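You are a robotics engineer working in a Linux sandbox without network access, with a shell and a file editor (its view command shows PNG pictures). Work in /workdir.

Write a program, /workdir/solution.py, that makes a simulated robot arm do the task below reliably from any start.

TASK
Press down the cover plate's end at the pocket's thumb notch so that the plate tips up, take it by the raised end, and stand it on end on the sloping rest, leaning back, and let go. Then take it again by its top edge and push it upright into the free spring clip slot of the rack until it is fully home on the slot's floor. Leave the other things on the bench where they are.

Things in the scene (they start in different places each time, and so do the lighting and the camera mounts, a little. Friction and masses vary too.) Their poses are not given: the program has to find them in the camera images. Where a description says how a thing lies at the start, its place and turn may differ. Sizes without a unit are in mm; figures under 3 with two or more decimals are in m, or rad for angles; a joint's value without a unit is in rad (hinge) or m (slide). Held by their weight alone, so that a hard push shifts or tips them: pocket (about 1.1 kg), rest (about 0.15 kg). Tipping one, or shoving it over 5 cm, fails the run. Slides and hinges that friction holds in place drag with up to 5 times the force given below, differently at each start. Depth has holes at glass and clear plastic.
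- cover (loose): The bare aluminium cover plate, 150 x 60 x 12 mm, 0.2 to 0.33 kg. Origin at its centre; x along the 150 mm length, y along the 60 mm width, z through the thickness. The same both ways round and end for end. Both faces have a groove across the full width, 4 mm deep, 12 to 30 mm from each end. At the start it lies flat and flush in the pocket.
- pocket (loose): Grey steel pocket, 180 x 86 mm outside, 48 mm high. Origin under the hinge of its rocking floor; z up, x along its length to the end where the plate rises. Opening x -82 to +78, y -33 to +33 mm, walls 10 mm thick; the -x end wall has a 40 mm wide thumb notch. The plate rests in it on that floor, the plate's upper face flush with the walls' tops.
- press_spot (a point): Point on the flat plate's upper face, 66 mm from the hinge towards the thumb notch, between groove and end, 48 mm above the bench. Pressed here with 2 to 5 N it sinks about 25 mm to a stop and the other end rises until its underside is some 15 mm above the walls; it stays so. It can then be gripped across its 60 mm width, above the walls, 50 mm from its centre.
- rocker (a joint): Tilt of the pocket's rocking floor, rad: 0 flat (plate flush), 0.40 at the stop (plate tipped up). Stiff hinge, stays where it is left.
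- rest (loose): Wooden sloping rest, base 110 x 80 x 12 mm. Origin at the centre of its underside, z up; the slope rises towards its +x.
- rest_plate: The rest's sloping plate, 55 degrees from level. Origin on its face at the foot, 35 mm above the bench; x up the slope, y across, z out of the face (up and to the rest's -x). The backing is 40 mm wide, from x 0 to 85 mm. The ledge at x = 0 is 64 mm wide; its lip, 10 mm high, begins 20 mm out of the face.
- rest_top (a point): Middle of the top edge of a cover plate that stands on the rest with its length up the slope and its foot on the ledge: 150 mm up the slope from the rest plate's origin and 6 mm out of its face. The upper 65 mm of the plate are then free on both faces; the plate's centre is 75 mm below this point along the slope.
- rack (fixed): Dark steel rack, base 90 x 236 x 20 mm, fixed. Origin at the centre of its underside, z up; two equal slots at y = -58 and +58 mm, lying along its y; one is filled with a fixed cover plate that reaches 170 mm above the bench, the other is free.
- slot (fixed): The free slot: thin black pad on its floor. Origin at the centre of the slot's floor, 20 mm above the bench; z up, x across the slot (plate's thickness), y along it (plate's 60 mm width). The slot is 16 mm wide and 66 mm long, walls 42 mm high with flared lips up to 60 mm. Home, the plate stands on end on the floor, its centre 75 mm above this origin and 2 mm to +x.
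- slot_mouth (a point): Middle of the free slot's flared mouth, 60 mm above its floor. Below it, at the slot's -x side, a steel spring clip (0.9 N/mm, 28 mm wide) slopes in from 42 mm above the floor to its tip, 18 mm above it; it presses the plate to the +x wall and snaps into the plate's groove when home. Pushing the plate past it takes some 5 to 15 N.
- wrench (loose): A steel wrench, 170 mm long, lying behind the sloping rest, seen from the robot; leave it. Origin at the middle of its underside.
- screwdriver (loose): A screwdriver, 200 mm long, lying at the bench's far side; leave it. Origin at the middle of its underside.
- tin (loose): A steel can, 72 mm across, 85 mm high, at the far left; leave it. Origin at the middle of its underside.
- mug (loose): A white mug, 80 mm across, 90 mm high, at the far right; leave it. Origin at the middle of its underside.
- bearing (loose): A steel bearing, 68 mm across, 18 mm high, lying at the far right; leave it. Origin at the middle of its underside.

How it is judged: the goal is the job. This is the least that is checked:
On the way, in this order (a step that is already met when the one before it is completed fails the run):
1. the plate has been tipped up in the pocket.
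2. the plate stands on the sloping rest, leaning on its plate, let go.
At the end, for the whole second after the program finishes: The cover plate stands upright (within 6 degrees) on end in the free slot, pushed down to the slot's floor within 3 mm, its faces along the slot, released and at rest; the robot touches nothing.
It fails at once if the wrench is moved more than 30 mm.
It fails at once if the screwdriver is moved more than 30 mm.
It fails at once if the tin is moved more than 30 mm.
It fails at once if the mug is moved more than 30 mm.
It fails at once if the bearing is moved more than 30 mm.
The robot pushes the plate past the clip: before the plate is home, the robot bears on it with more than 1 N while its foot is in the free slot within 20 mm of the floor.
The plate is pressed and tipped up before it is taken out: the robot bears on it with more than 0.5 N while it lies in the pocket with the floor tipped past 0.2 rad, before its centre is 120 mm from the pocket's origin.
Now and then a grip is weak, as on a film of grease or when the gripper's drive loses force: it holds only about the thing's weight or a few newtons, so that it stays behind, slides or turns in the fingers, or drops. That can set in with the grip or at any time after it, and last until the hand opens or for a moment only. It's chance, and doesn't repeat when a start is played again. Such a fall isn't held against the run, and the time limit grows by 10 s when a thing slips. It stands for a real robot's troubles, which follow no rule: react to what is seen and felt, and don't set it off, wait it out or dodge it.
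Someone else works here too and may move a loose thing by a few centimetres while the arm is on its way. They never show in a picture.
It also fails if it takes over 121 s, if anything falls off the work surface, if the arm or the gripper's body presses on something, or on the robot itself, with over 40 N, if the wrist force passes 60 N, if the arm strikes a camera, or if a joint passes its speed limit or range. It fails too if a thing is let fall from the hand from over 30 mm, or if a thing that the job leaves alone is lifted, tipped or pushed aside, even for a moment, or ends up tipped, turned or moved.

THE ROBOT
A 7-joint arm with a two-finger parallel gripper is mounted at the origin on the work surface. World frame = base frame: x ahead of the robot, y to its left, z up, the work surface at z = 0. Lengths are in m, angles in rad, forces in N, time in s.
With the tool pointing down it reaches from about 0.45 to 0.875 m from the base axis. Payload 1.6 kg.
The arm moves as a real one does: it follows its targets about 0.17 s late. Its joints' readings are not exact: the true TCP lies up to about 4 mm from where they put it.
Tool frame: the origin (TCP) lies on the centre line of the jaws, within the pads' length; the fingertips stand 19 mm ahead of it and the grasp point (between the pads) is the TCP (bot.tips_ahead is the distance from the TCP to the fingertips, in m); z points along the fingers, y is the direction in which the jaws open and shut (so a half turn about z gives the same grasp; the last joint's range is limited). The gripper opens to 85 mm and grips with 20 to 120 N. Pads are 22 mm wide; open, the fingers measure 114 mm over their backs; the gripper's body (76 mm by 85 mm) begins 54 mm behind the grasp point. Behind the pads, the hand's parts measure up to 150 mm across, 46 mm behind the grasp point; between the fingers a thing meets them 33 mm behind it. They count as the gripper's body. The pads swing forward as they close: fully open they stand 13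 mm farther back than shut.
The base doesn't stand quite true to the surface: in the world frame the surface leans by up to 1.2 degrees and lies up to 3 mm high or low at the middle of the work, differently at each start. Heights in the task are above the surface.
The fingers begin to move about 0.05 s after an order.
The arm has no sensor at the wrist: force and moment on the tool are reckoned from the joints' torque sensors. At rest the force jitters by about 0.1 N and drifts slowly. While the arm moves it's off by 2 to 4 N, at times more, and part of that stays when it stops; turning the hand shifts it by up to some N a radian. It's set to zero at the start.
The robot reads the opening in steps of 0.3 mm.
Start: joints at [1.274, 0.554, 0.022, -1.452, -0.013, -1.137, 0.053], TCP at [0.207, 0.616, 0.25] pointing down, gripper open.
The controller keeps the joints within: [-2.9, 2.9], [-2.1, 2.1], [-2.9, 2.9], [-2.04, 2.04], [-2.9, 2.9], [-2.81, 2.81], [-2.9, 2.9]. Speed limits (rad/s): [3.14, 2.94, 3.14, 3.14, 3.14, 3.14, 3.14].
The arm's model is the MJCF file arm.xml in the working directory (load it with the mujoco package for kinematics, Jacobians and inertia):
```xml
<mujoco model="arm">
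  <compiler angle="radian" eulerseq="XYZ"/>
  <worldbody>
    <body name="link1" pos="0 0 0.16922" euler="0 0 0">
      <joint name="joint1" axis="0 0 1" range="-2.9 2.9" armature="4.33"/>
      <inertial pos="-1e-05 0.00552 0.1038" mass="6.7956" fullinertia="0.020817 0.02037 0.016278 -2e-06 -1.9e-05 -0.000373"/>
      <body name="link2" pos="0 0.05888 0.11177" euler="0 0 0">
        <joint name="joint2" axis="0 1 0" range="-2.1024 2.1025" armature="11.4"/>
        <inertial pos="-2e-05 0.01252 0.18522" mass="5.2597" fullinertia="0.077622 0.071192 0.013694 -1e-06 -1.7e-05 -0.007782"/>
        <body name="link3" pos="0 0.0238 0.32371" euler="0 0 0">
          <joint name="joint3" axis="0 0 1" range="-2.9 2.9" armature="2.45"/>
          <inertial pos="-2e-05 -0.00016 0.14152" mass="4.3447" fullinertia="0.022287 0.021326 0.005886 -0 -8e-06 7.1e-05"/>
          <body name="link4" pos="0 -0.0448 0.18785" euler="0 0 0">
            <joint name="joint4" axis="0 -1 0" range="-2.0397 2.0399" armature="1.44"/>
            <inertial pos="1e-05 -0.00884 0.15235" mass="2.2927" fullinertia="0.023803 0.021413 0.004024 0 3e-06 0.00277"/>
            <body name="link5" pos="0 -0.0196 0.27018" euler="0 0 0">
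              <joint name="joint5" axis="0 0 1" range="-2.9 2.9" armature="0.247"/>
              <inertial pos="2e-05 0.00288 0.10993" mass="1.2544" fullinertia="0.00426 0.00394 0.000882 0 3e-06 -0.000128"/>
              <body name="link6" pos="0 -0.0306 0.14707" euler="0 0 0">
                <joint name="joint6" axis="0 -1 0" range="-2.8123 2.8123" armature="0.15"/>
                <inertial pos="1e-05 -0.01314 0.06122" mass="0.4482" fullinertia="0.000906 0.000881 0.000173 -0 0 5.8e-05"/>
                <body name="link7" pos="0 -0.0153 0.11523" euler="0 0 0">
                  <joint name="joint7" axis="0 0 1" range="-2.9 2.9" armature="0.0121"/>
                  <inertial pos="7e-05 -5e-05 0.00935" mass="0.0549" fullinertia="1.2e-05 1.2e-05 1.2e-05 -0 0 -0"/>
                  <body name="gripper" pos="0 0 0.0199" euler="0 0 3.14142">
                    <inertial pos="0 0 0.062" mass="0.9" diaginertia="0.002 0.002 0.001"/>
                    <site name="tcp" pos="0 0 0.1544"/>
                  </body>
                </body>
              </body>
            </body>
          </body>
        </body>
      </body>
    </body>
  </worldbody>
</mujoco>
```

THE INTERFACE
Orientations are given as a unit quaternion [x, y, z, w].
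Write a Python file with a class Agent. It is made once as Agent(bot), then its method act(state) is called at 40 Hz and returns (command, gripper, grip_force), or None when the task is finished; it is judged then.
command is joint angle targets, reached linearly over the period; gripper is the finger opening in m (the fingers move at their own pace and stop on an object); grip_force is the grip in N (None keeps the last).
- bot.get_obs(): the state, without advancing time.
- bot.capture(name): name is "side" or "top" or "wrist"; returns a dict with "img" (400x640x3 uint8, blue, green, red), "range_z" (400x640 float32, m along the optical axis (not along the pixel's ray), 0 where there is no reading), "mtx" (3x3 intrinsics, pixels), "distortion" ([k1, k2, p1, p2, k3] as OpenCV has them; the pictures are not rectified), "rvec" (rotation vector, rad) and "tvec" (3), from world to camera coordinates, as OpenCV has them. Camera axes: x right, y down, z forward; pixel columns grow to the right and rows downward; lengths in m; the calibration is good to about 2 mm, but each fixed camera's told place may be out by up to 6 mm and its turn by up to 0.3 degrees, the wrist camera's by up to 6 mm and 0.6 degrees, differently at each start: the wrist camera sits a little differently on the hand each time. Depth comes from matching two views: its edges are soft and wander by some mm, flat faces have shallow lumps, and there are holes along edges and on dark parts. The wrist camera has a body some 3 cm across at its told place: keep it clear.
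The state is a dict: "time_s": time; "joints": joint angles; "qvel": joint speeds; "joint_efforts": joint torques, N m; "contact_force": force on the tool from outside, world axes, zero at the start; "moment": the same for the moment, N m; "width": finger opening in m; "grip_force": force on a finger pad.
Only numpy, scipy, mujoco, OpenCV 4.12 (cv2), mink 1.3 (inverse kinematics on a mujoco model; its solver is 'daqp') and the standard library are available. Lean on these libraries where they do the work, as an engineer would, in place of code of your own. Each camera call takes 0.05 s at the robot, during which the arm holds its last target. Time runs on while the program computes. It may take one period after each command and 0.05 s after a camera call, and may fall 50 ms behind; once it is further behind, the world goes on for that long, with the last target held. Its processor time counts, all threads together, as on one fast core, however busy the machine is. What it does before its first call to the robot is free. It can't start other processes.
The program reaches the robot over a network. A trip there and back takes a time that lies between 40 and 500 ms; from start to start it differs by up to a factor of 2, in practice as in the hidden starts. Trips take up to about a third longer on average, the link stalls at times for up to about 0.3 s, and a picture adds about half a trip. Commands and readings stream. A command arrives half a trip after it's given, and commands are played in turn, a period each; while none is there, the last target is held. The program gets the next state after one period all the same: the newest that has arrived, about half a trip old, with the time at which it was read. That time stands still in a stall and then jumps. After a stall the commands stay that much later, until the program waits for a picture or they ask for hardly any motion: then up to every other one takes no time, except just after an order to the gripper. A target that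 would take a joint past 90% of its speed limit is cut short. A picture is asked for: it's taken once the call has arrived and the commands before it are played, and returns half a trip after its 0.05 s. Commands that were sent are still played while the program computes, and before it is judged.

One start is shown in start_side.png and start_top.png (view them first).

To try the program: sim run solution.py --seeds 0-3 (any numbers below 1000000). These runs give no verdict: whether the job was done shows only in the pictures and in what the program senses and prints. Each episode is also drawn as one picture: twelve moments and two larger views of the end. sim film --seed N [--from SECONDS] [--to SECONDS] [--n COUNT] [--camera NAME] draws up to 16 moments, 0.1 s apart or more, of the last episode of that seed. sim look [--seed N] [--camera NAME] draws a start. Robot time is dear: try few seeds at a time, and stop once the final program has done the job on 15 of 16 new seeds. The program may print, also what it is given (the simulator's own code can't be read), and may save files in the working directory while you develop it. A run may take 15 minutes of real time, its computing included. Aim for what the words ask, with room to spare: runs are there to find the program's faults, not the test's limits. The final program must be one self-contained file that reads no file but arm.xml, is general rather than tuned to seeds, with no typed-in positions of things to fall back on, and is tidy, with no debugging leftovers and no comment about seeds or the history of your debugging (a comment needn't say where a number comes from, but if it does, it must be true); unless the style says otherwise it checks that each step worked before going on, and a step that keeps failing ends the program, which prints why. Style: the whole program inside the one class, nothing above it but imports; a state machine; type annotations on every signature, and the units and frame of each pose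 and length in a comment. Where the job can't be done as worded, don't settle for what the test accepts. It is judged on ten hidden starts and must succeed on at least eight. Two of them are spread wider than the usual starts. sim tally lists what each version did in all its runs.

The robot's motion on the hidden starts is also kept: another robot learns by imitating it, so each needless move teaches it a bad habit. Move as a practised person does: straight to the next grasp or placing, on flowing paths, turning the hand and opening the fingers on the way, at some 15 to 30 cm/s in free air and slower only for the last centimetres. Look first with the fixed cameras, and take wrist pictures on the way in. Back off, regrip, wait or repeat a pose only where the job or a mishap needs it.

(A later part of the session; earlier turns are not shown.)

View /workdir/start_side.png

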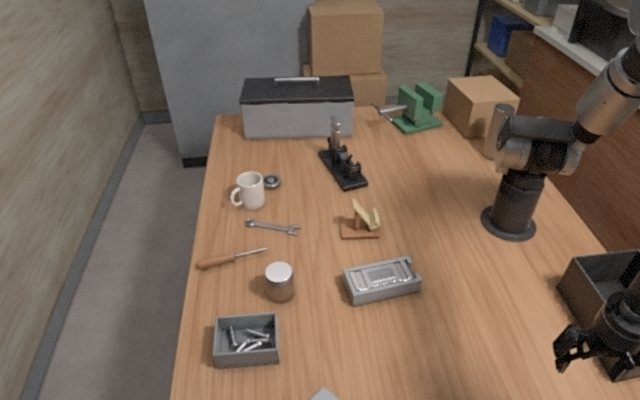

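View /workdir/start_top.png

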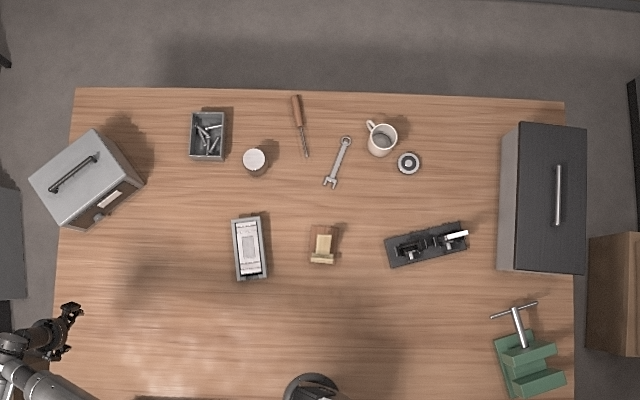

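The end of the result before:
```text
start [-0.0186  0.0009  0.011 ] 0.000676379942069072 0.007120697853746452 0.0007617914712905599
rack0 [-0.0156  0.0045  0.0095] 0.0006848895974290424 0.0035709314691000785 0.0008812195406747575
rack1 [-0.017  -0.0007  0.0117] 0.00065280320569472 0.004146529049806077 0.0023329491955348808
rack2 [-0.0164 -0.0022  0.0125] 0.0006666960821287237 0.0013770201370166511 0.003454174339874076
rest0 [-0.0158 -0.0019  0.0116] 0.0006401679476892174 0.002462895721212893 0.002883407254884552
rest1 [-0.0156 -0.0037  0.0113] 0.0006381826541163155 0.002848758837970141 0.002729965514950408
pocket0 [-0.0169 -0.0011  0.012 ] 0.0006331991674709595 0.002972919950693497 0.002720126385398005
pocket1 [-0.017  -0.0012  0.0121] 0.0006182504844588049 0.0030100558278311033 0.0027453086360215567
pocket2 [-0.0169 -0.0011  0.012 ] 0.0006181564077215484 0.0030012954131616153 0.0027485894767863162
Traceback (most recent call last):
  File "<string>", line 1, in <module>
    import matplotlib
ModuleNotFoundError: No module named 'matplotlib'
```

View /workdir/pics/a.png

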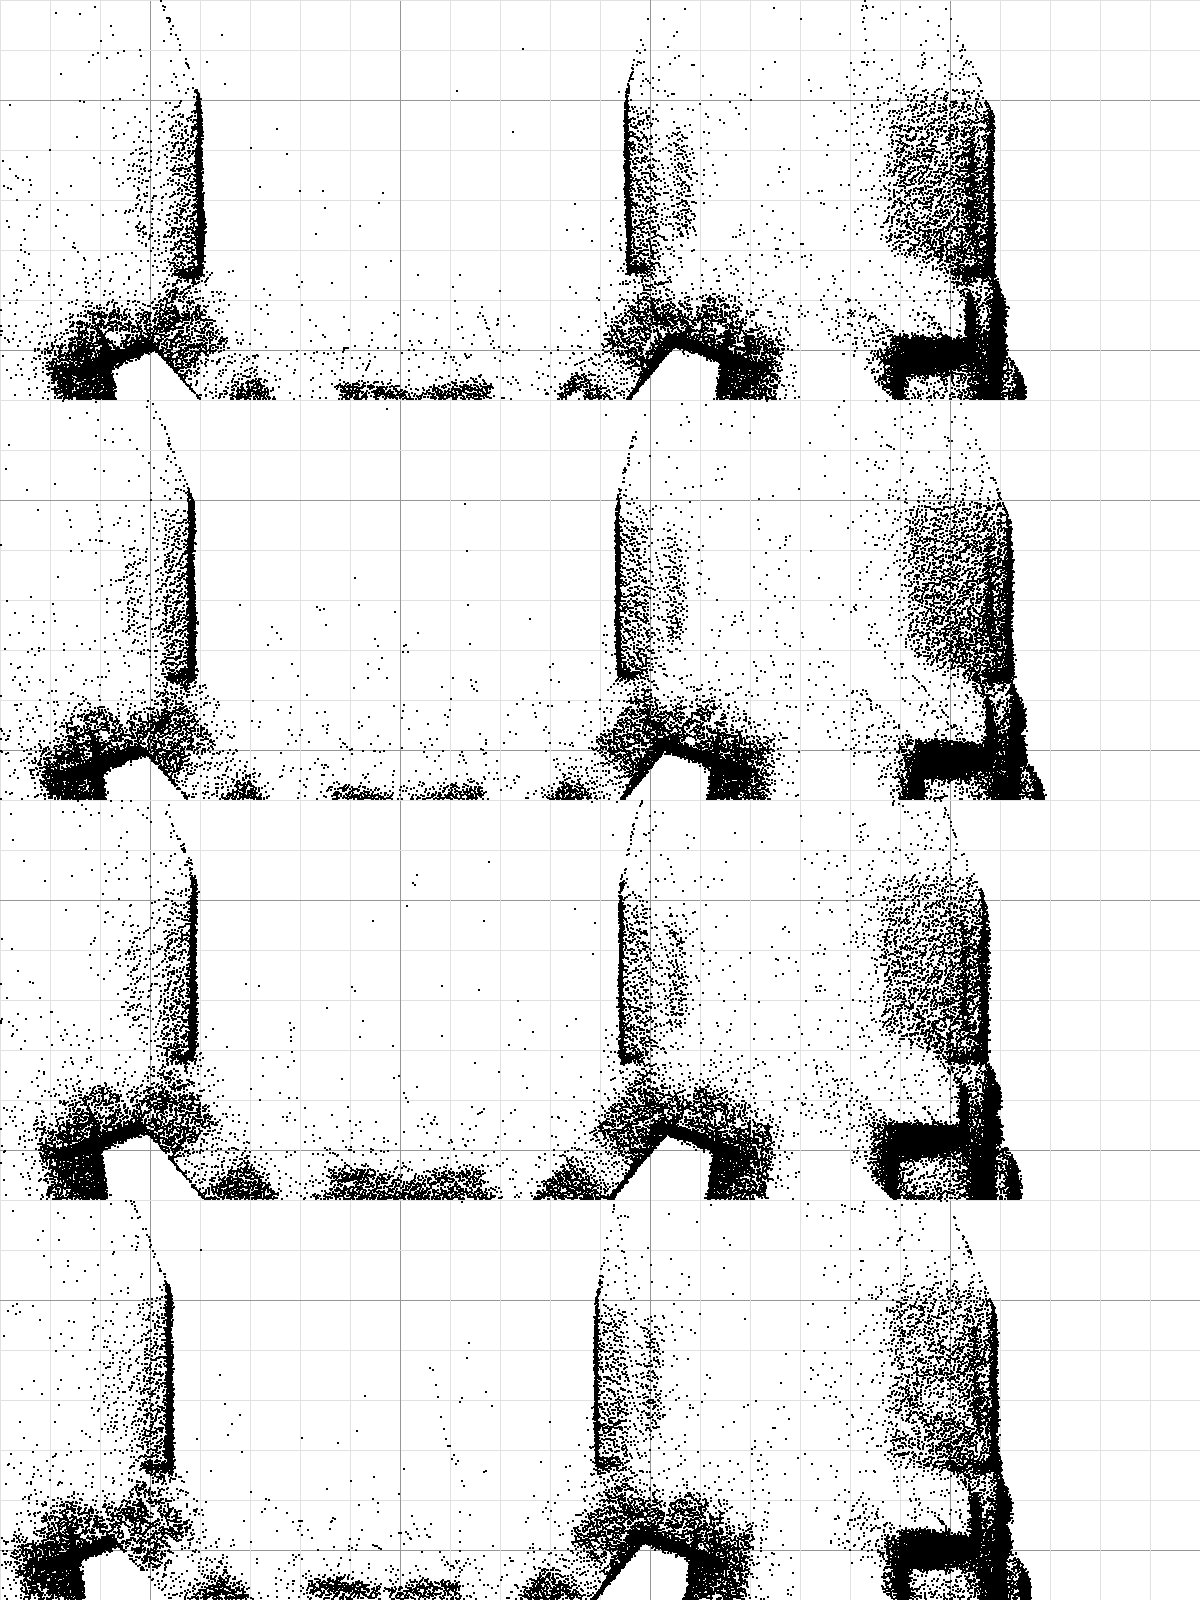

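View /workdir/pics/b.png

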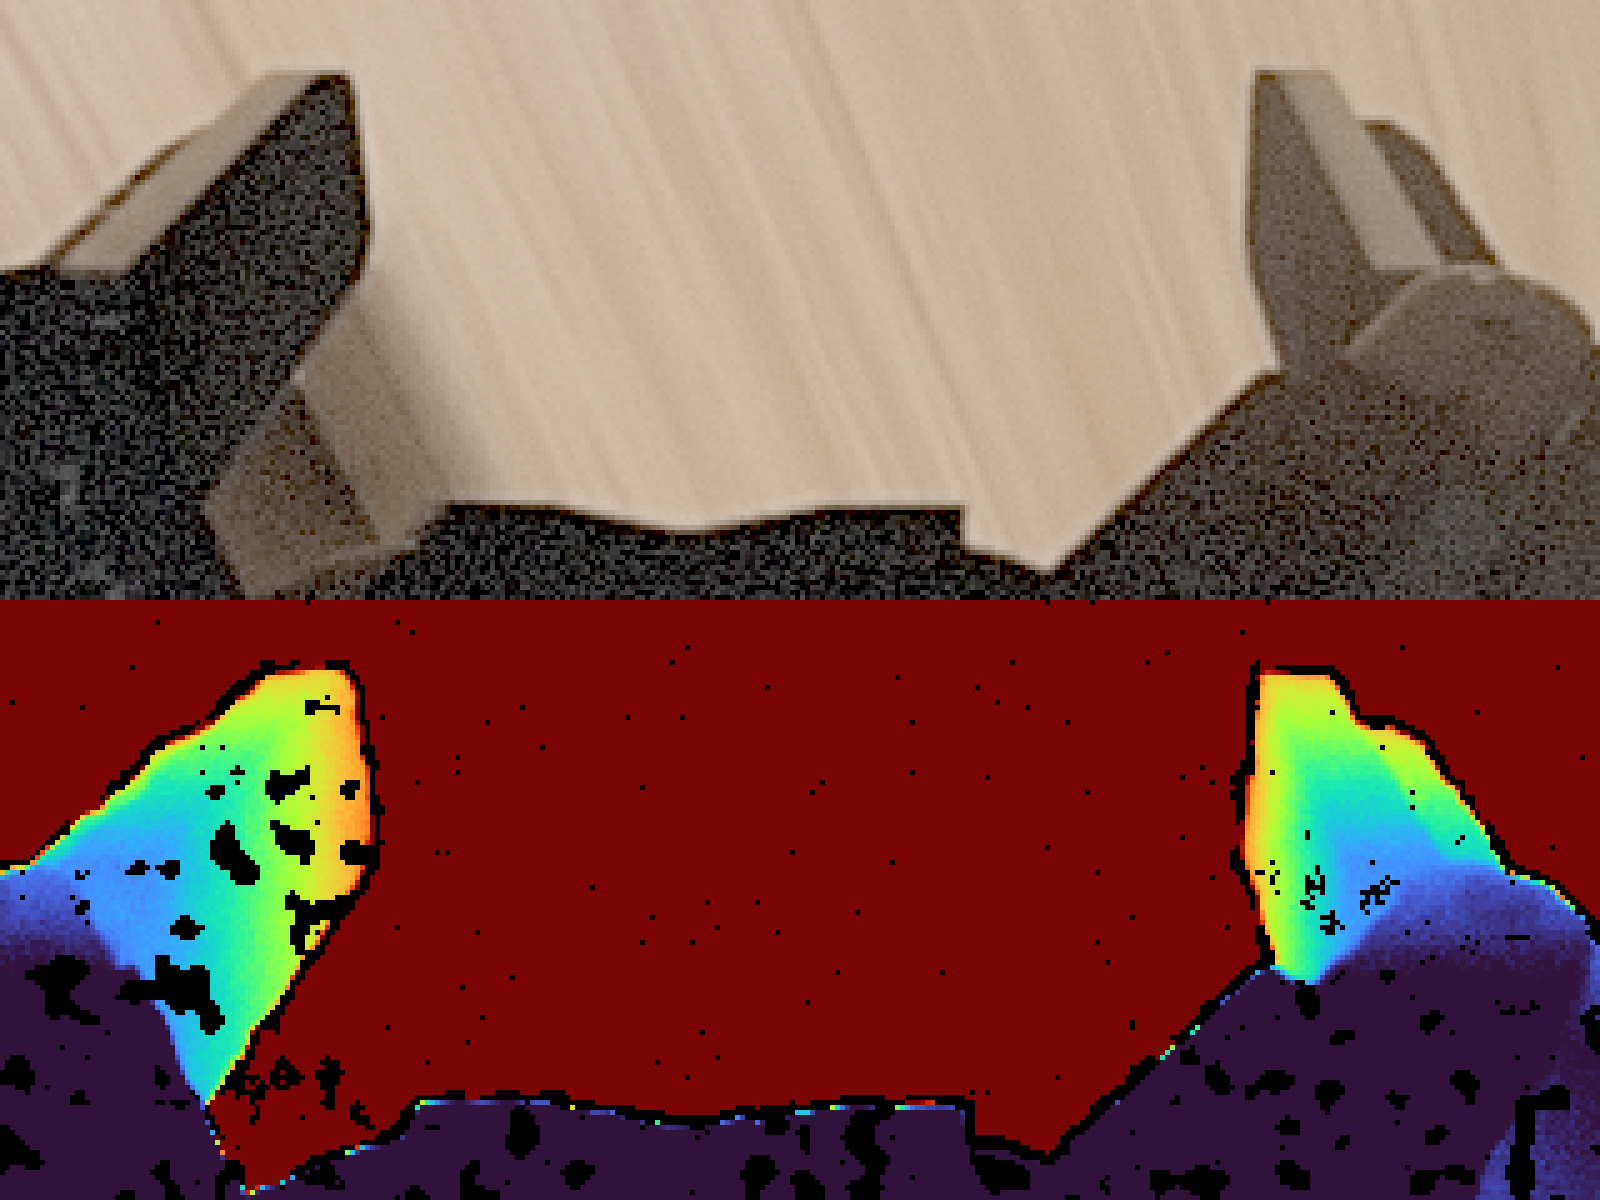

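```bash
cd /workdir; cat > dev/v5.py <<'E'
from v4 import *
from scipy.optimize import least_squares
def sdf(p,lo,hi):
    lo=np.array(lo)/1e3;hi=np.array(hi)/1e3;q=abs(p-(lo+hi)/2)-(hi-lo)/2
    return np.linalg.norm(np.maximum(q,0),axis=1)+np.minimum(q.max(1),0)
def clean(c):
    P,ok=cloud(c);z=c['range_z'];k=plane(c)[0]
    g=cv2.dilate(z,np.ones((3,3)))-cv2.erode(np.where(ok,z,9).astype(np.float32),np.ones((3,3)))
    s=ok&(g<.008)&(z>.15); Q=P[s];Q[:,2]-=Q[:,:2]@k[:2]+k[2]; n=np.array([-k[0],-k[1]]); Q[:,:2]-=Q[:,2:]*n
    return Q[Q[:,2]>.004]
def loc(Q,x): return (Q-[x[0],x[1],0])@Rot.from_euler('z',x[2]).as_matrix()
cols=[(255,0,0),(0,140,0),(0,0,255)]
out=[];C=[]
for j,i in enumerate((1,2,3)):
    Q=clean(pics[i]);x=[.5486,.4057,-.03];Q=Q[np.linalg.norm(Q[:,:2]-x[:2],axis=1)<.14]
    f=lambda x:(lambda p:np.minimum(sdf(p,(-45,-118,0),(45,118,20)),abs(sdf(p,(-4,28,20),(8,88,170)))))(loc(Q[(Q[:,2]<.022)|(Q[:,2]>.085)],x))
    x=least_squares(f,x,loss='soft_l1',f_scale=.001).x;print(x)
    out.append(loc(Q,x));C.append(np.tile(cols[j],(len(Q),1)))
Q=np.vstack(out);C=np.vstack(C);s=(Q[:,1]<0)&(Q[:,2]>.024)
a=np.hstack([scat(Q[s],(1,0),(-120,0,-50,50),7,C[s]),scat(Q[s],(1,2),(-120,0,0,100),7,C[s])])
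s2=abs(Q[:,1]+.058)<.012;s3=(abs(Q[:,1]+.058)>.017)&(abs(Q[:,1]+.058)<.03)
b=np.hstack([scat(Q[s2],(0,2),(-60,60,0,100),7,C[s2]),scat(Q[s3],(0,2),(-60,60,0,100),7,C[s3])])
cv2.imwrite('pics/a.png',np.vstack([a,b]))
s=Q[:,2]>.16;print(np.percentile(Q[s],[1,50,99],axis=0))
out=[];C=[]
for j,i in enumerate((4,5,3)):
    Q=clean(pics[i]);x=[.564,.1136,-.12];Q=Q[np.linalg.norm(Q[:,:2]-x[:2],axis=1)<.09]
    Rs=Rot.from_euler('y',-55,degrees=True).as_matrix()
    def f(x):
        p=loc(Q,x);r=(p-[x[3],0,.035])@Rs
        return np.min(np.abs([sdf(p,(-55,-40,0),(55,40,12)),sdf(r,(0,-20,-8),(85,20,0)),sdf(r,(-8,-32,-8),(0,32,24)),sdf(r,(0,-32,20),(10,32,24))]),0)
    x=least_squares(f,x+[-.025],loss='soft_l1',f_scale=.001).x;print(x)
    out.append(loc(Q,x));C.append(np.tile(cols[j],(len(Q),1)))
Q=np.vstack(out);C=np.vstack(C);r=(Q-[-.025,0,.035])@Rs
a=np.hstack([scat(Q,(0,2),(-60,60,0,110),7,C),scat(r,(0,2),(-20,100,-60,50),7,C)])
b=np.hstack([scat(Q,(0,1),(-60,60,-50,50),7,C),scat(Q,(1,2),(-60,60,0,100),7,C)])
cv2.imwrite('pics/b.png',np.vstack([a,b]))
rows=[]
for i in (0,6):
    c=pics[i];R,p=fk(c['q']); P,ok=cloud(c); Q=(P[ok]-p)@R; Q=Q[(Q[:,2]<.04)&(abs(Q[:,1])<.09)]
    col=np.zeros((len(Q),3),np.uint8)
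    rows.append(np.hstack([scat(Q,(1,2),(-80,80,-60,30),7,col),scat(Q,(0,2),(-30,50,-60,30),7,col)]))
cv2.imwrite('pics/c.png',np.vstack(rows))
E
python dev/v5.py | tail -12
```

View /workdir/pics/a.png

View /workdir/pics/b.png

View /workdir/pics/c.png

```text
pocket0 [-0.0169 -0.0011  0.012 ] 0.0006331991674709595 0.002972919950693497 0.002720126385398005
pocket1 [-0.017  -0.0012  0.0121] 0.0006182504844588049 0.0030100558278311033 0.0027453086360215567
pocket2 [-0.0169 -0.0011  0.012 ] 0.0006181564077215484 0.0030012954131616153 0.0027485894767863162
[0.5479 0.3949 0.0127]
[ 0.5498  0.3907 -0.0631]
[ 0.5595  0.3937 -0.1326]
[[-0.0126  0.0267  0.1609]
 [-0.0011  0.0521  0.1698]
 [ 0.0164  0.0838  0.1717]]
[ 0.558   0.1121 -0.1186 -0.018 ]
[ 0.5669  0.1047 -0.1277 -0.0296]
[ 0.5518  0.1131 -0.1403 -0.015 ]
```

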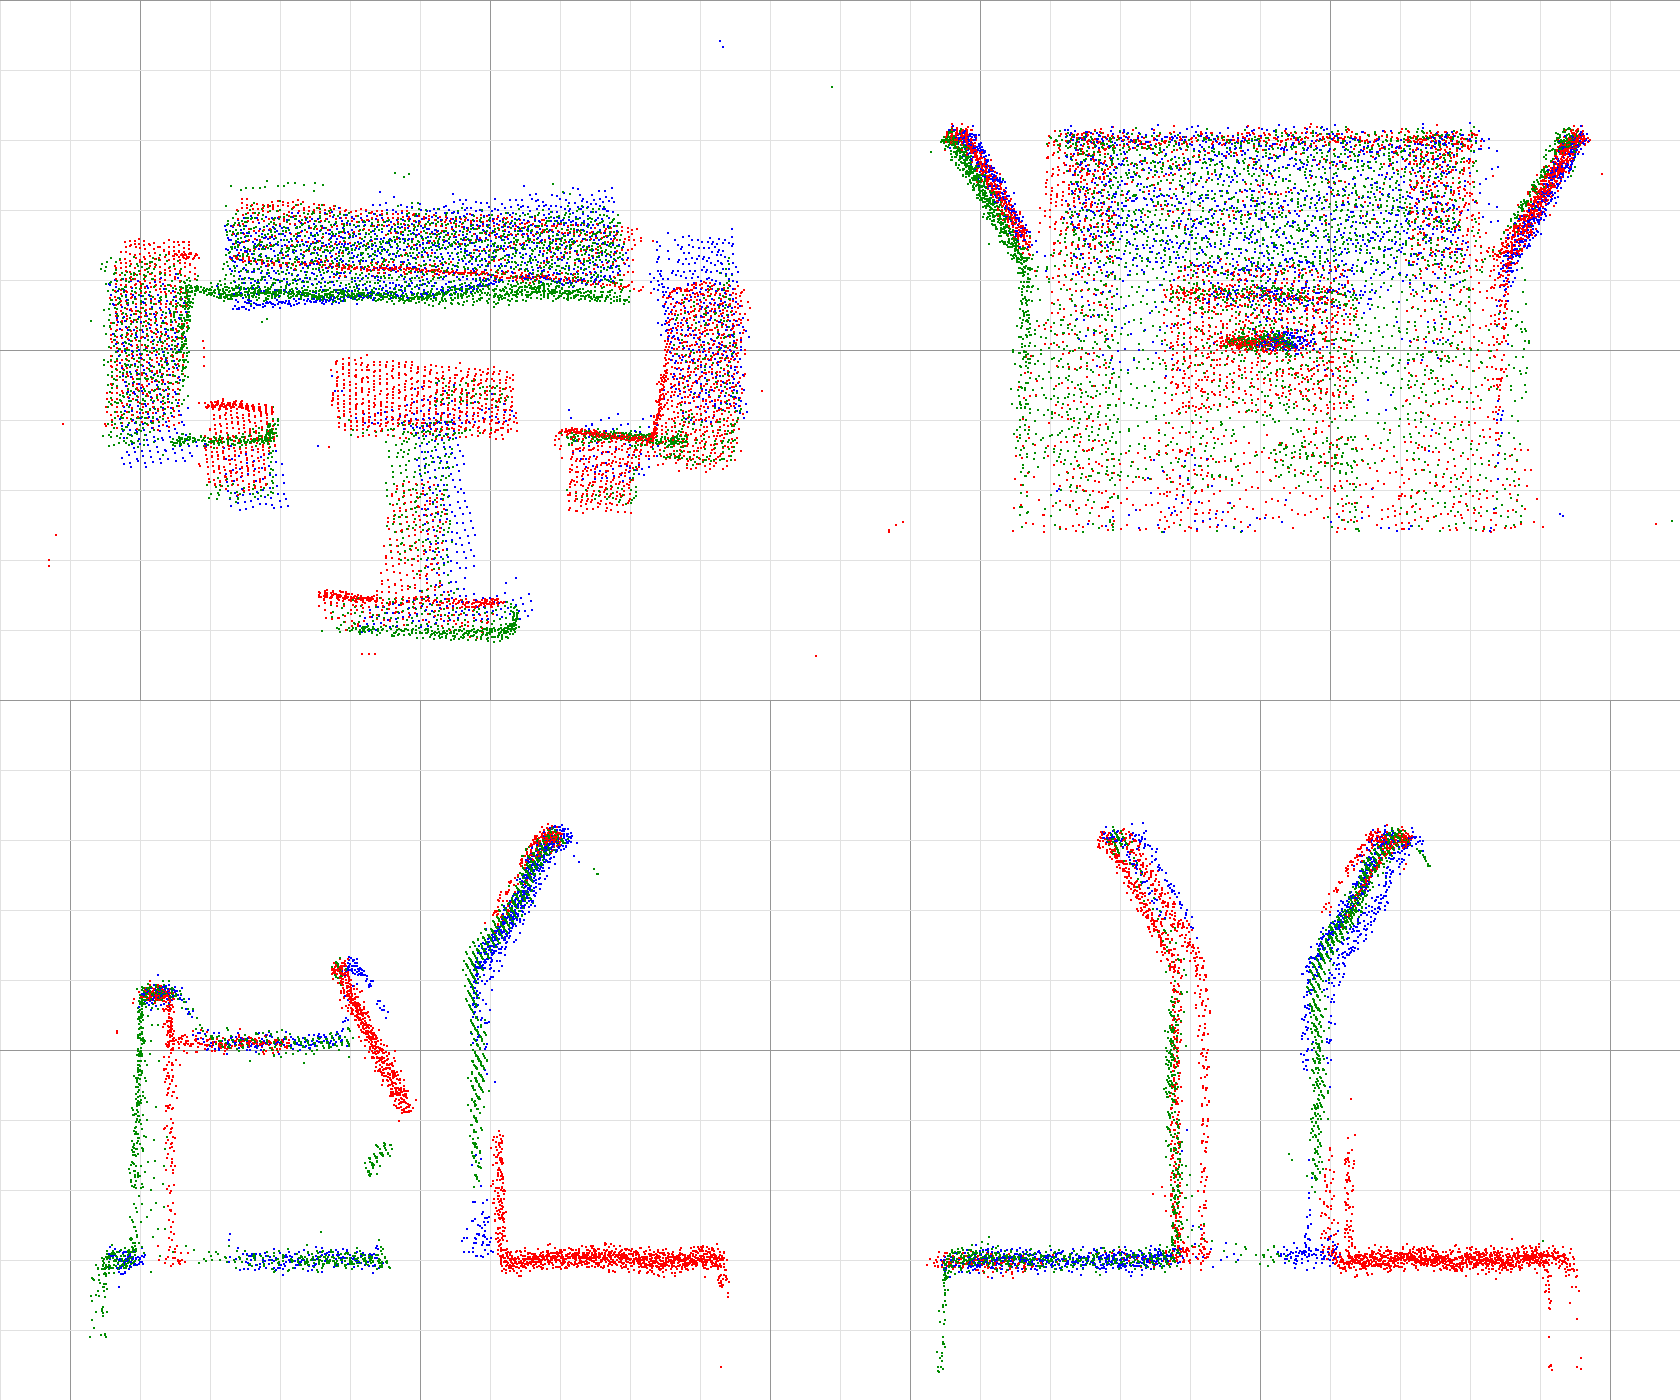

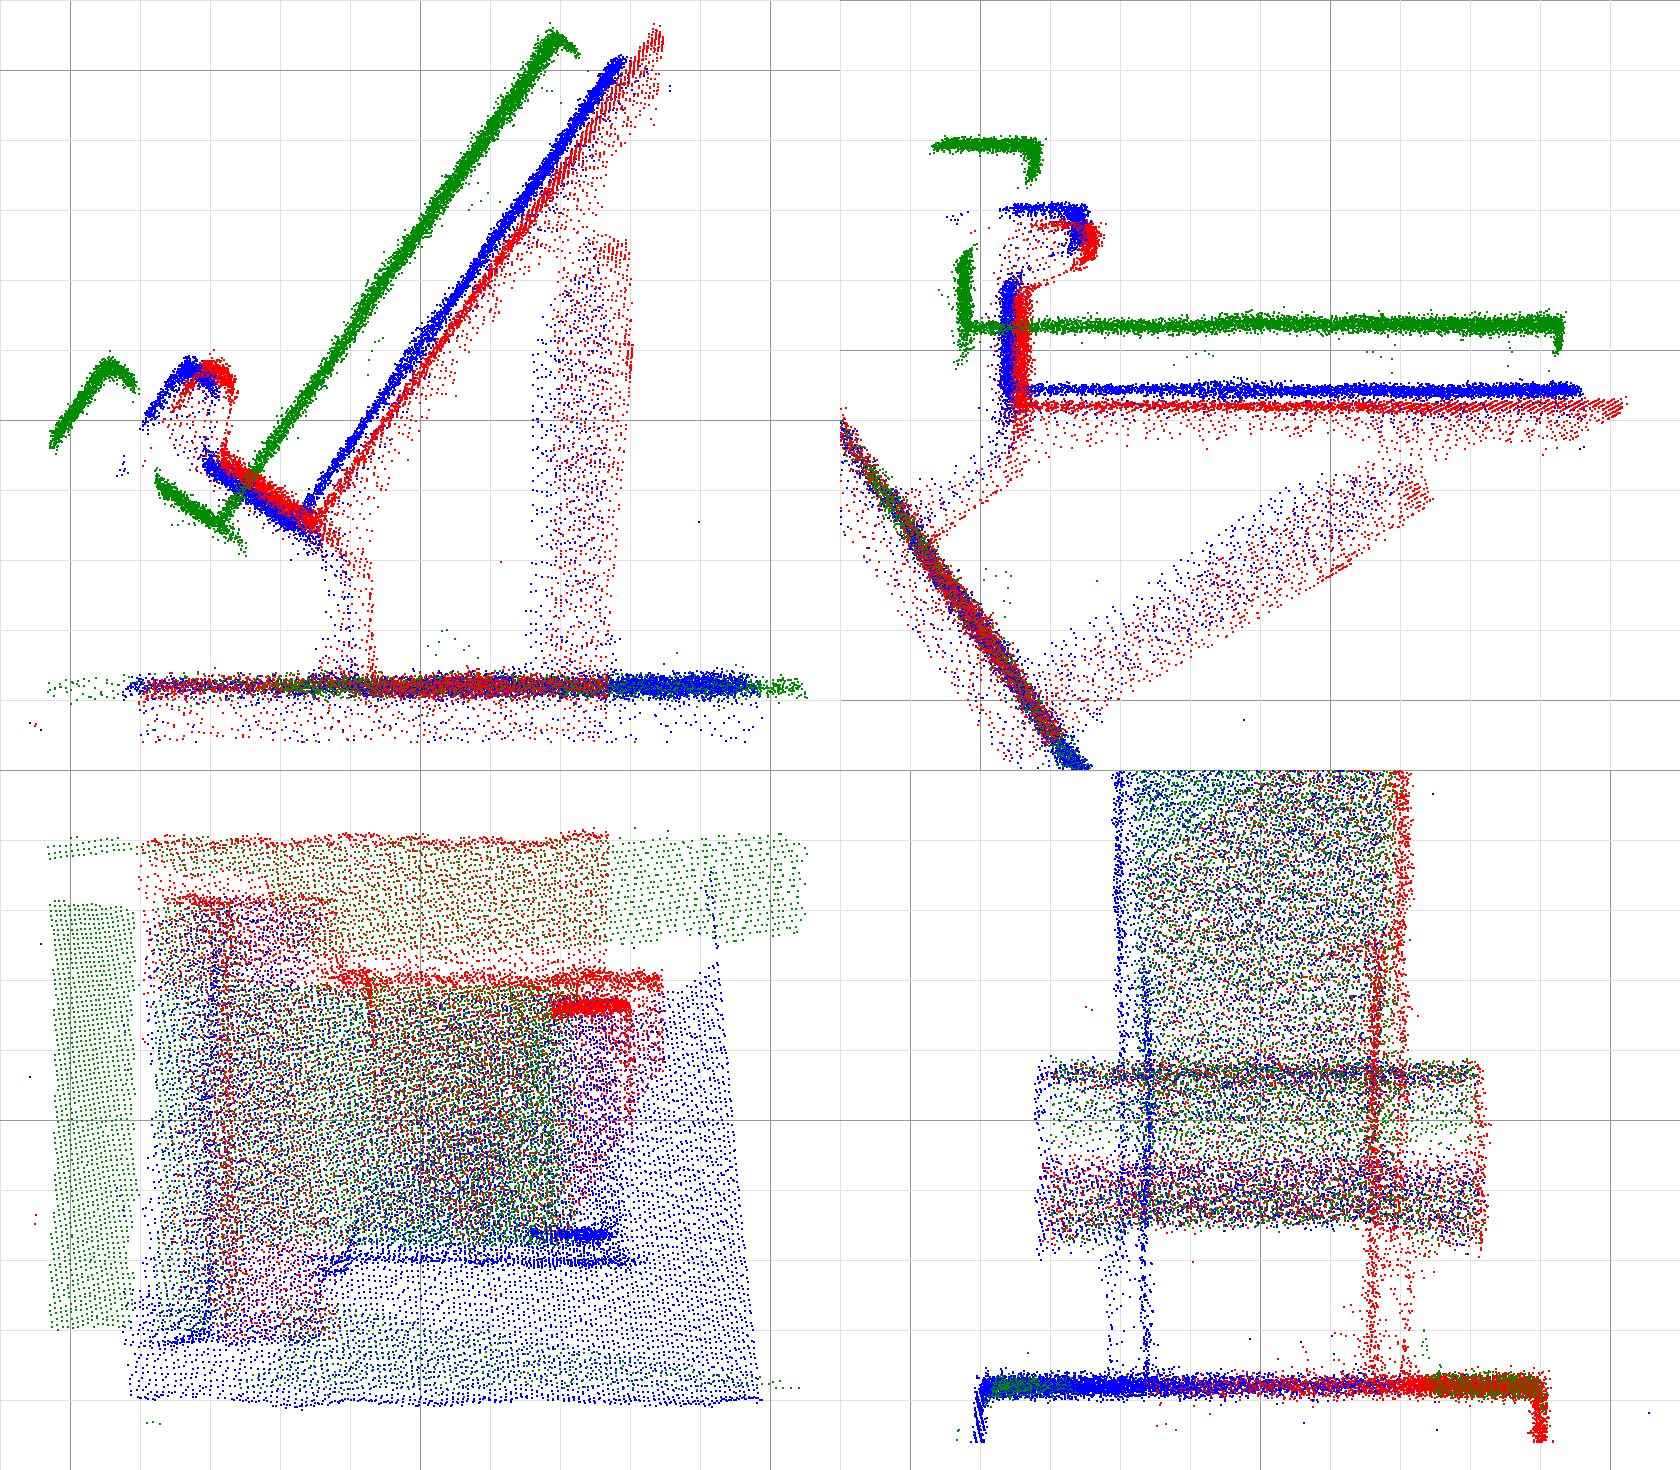

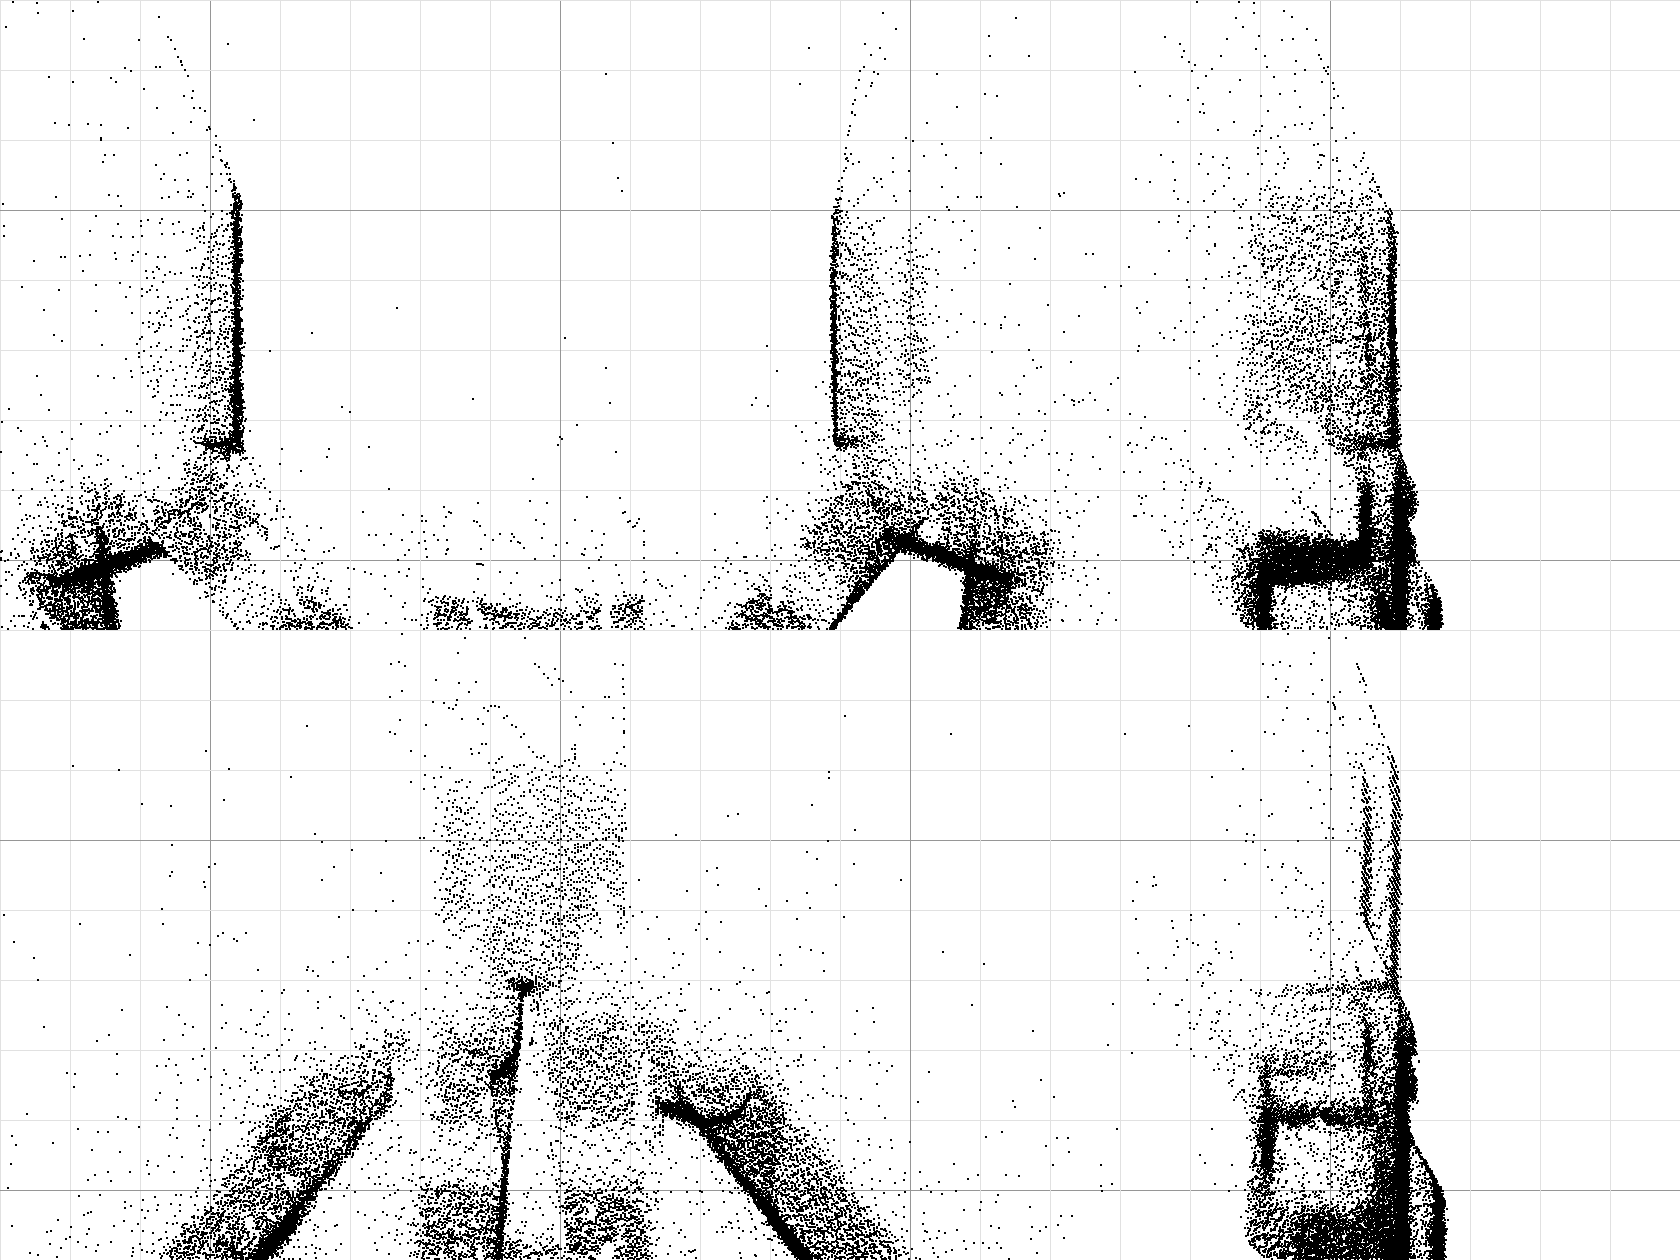

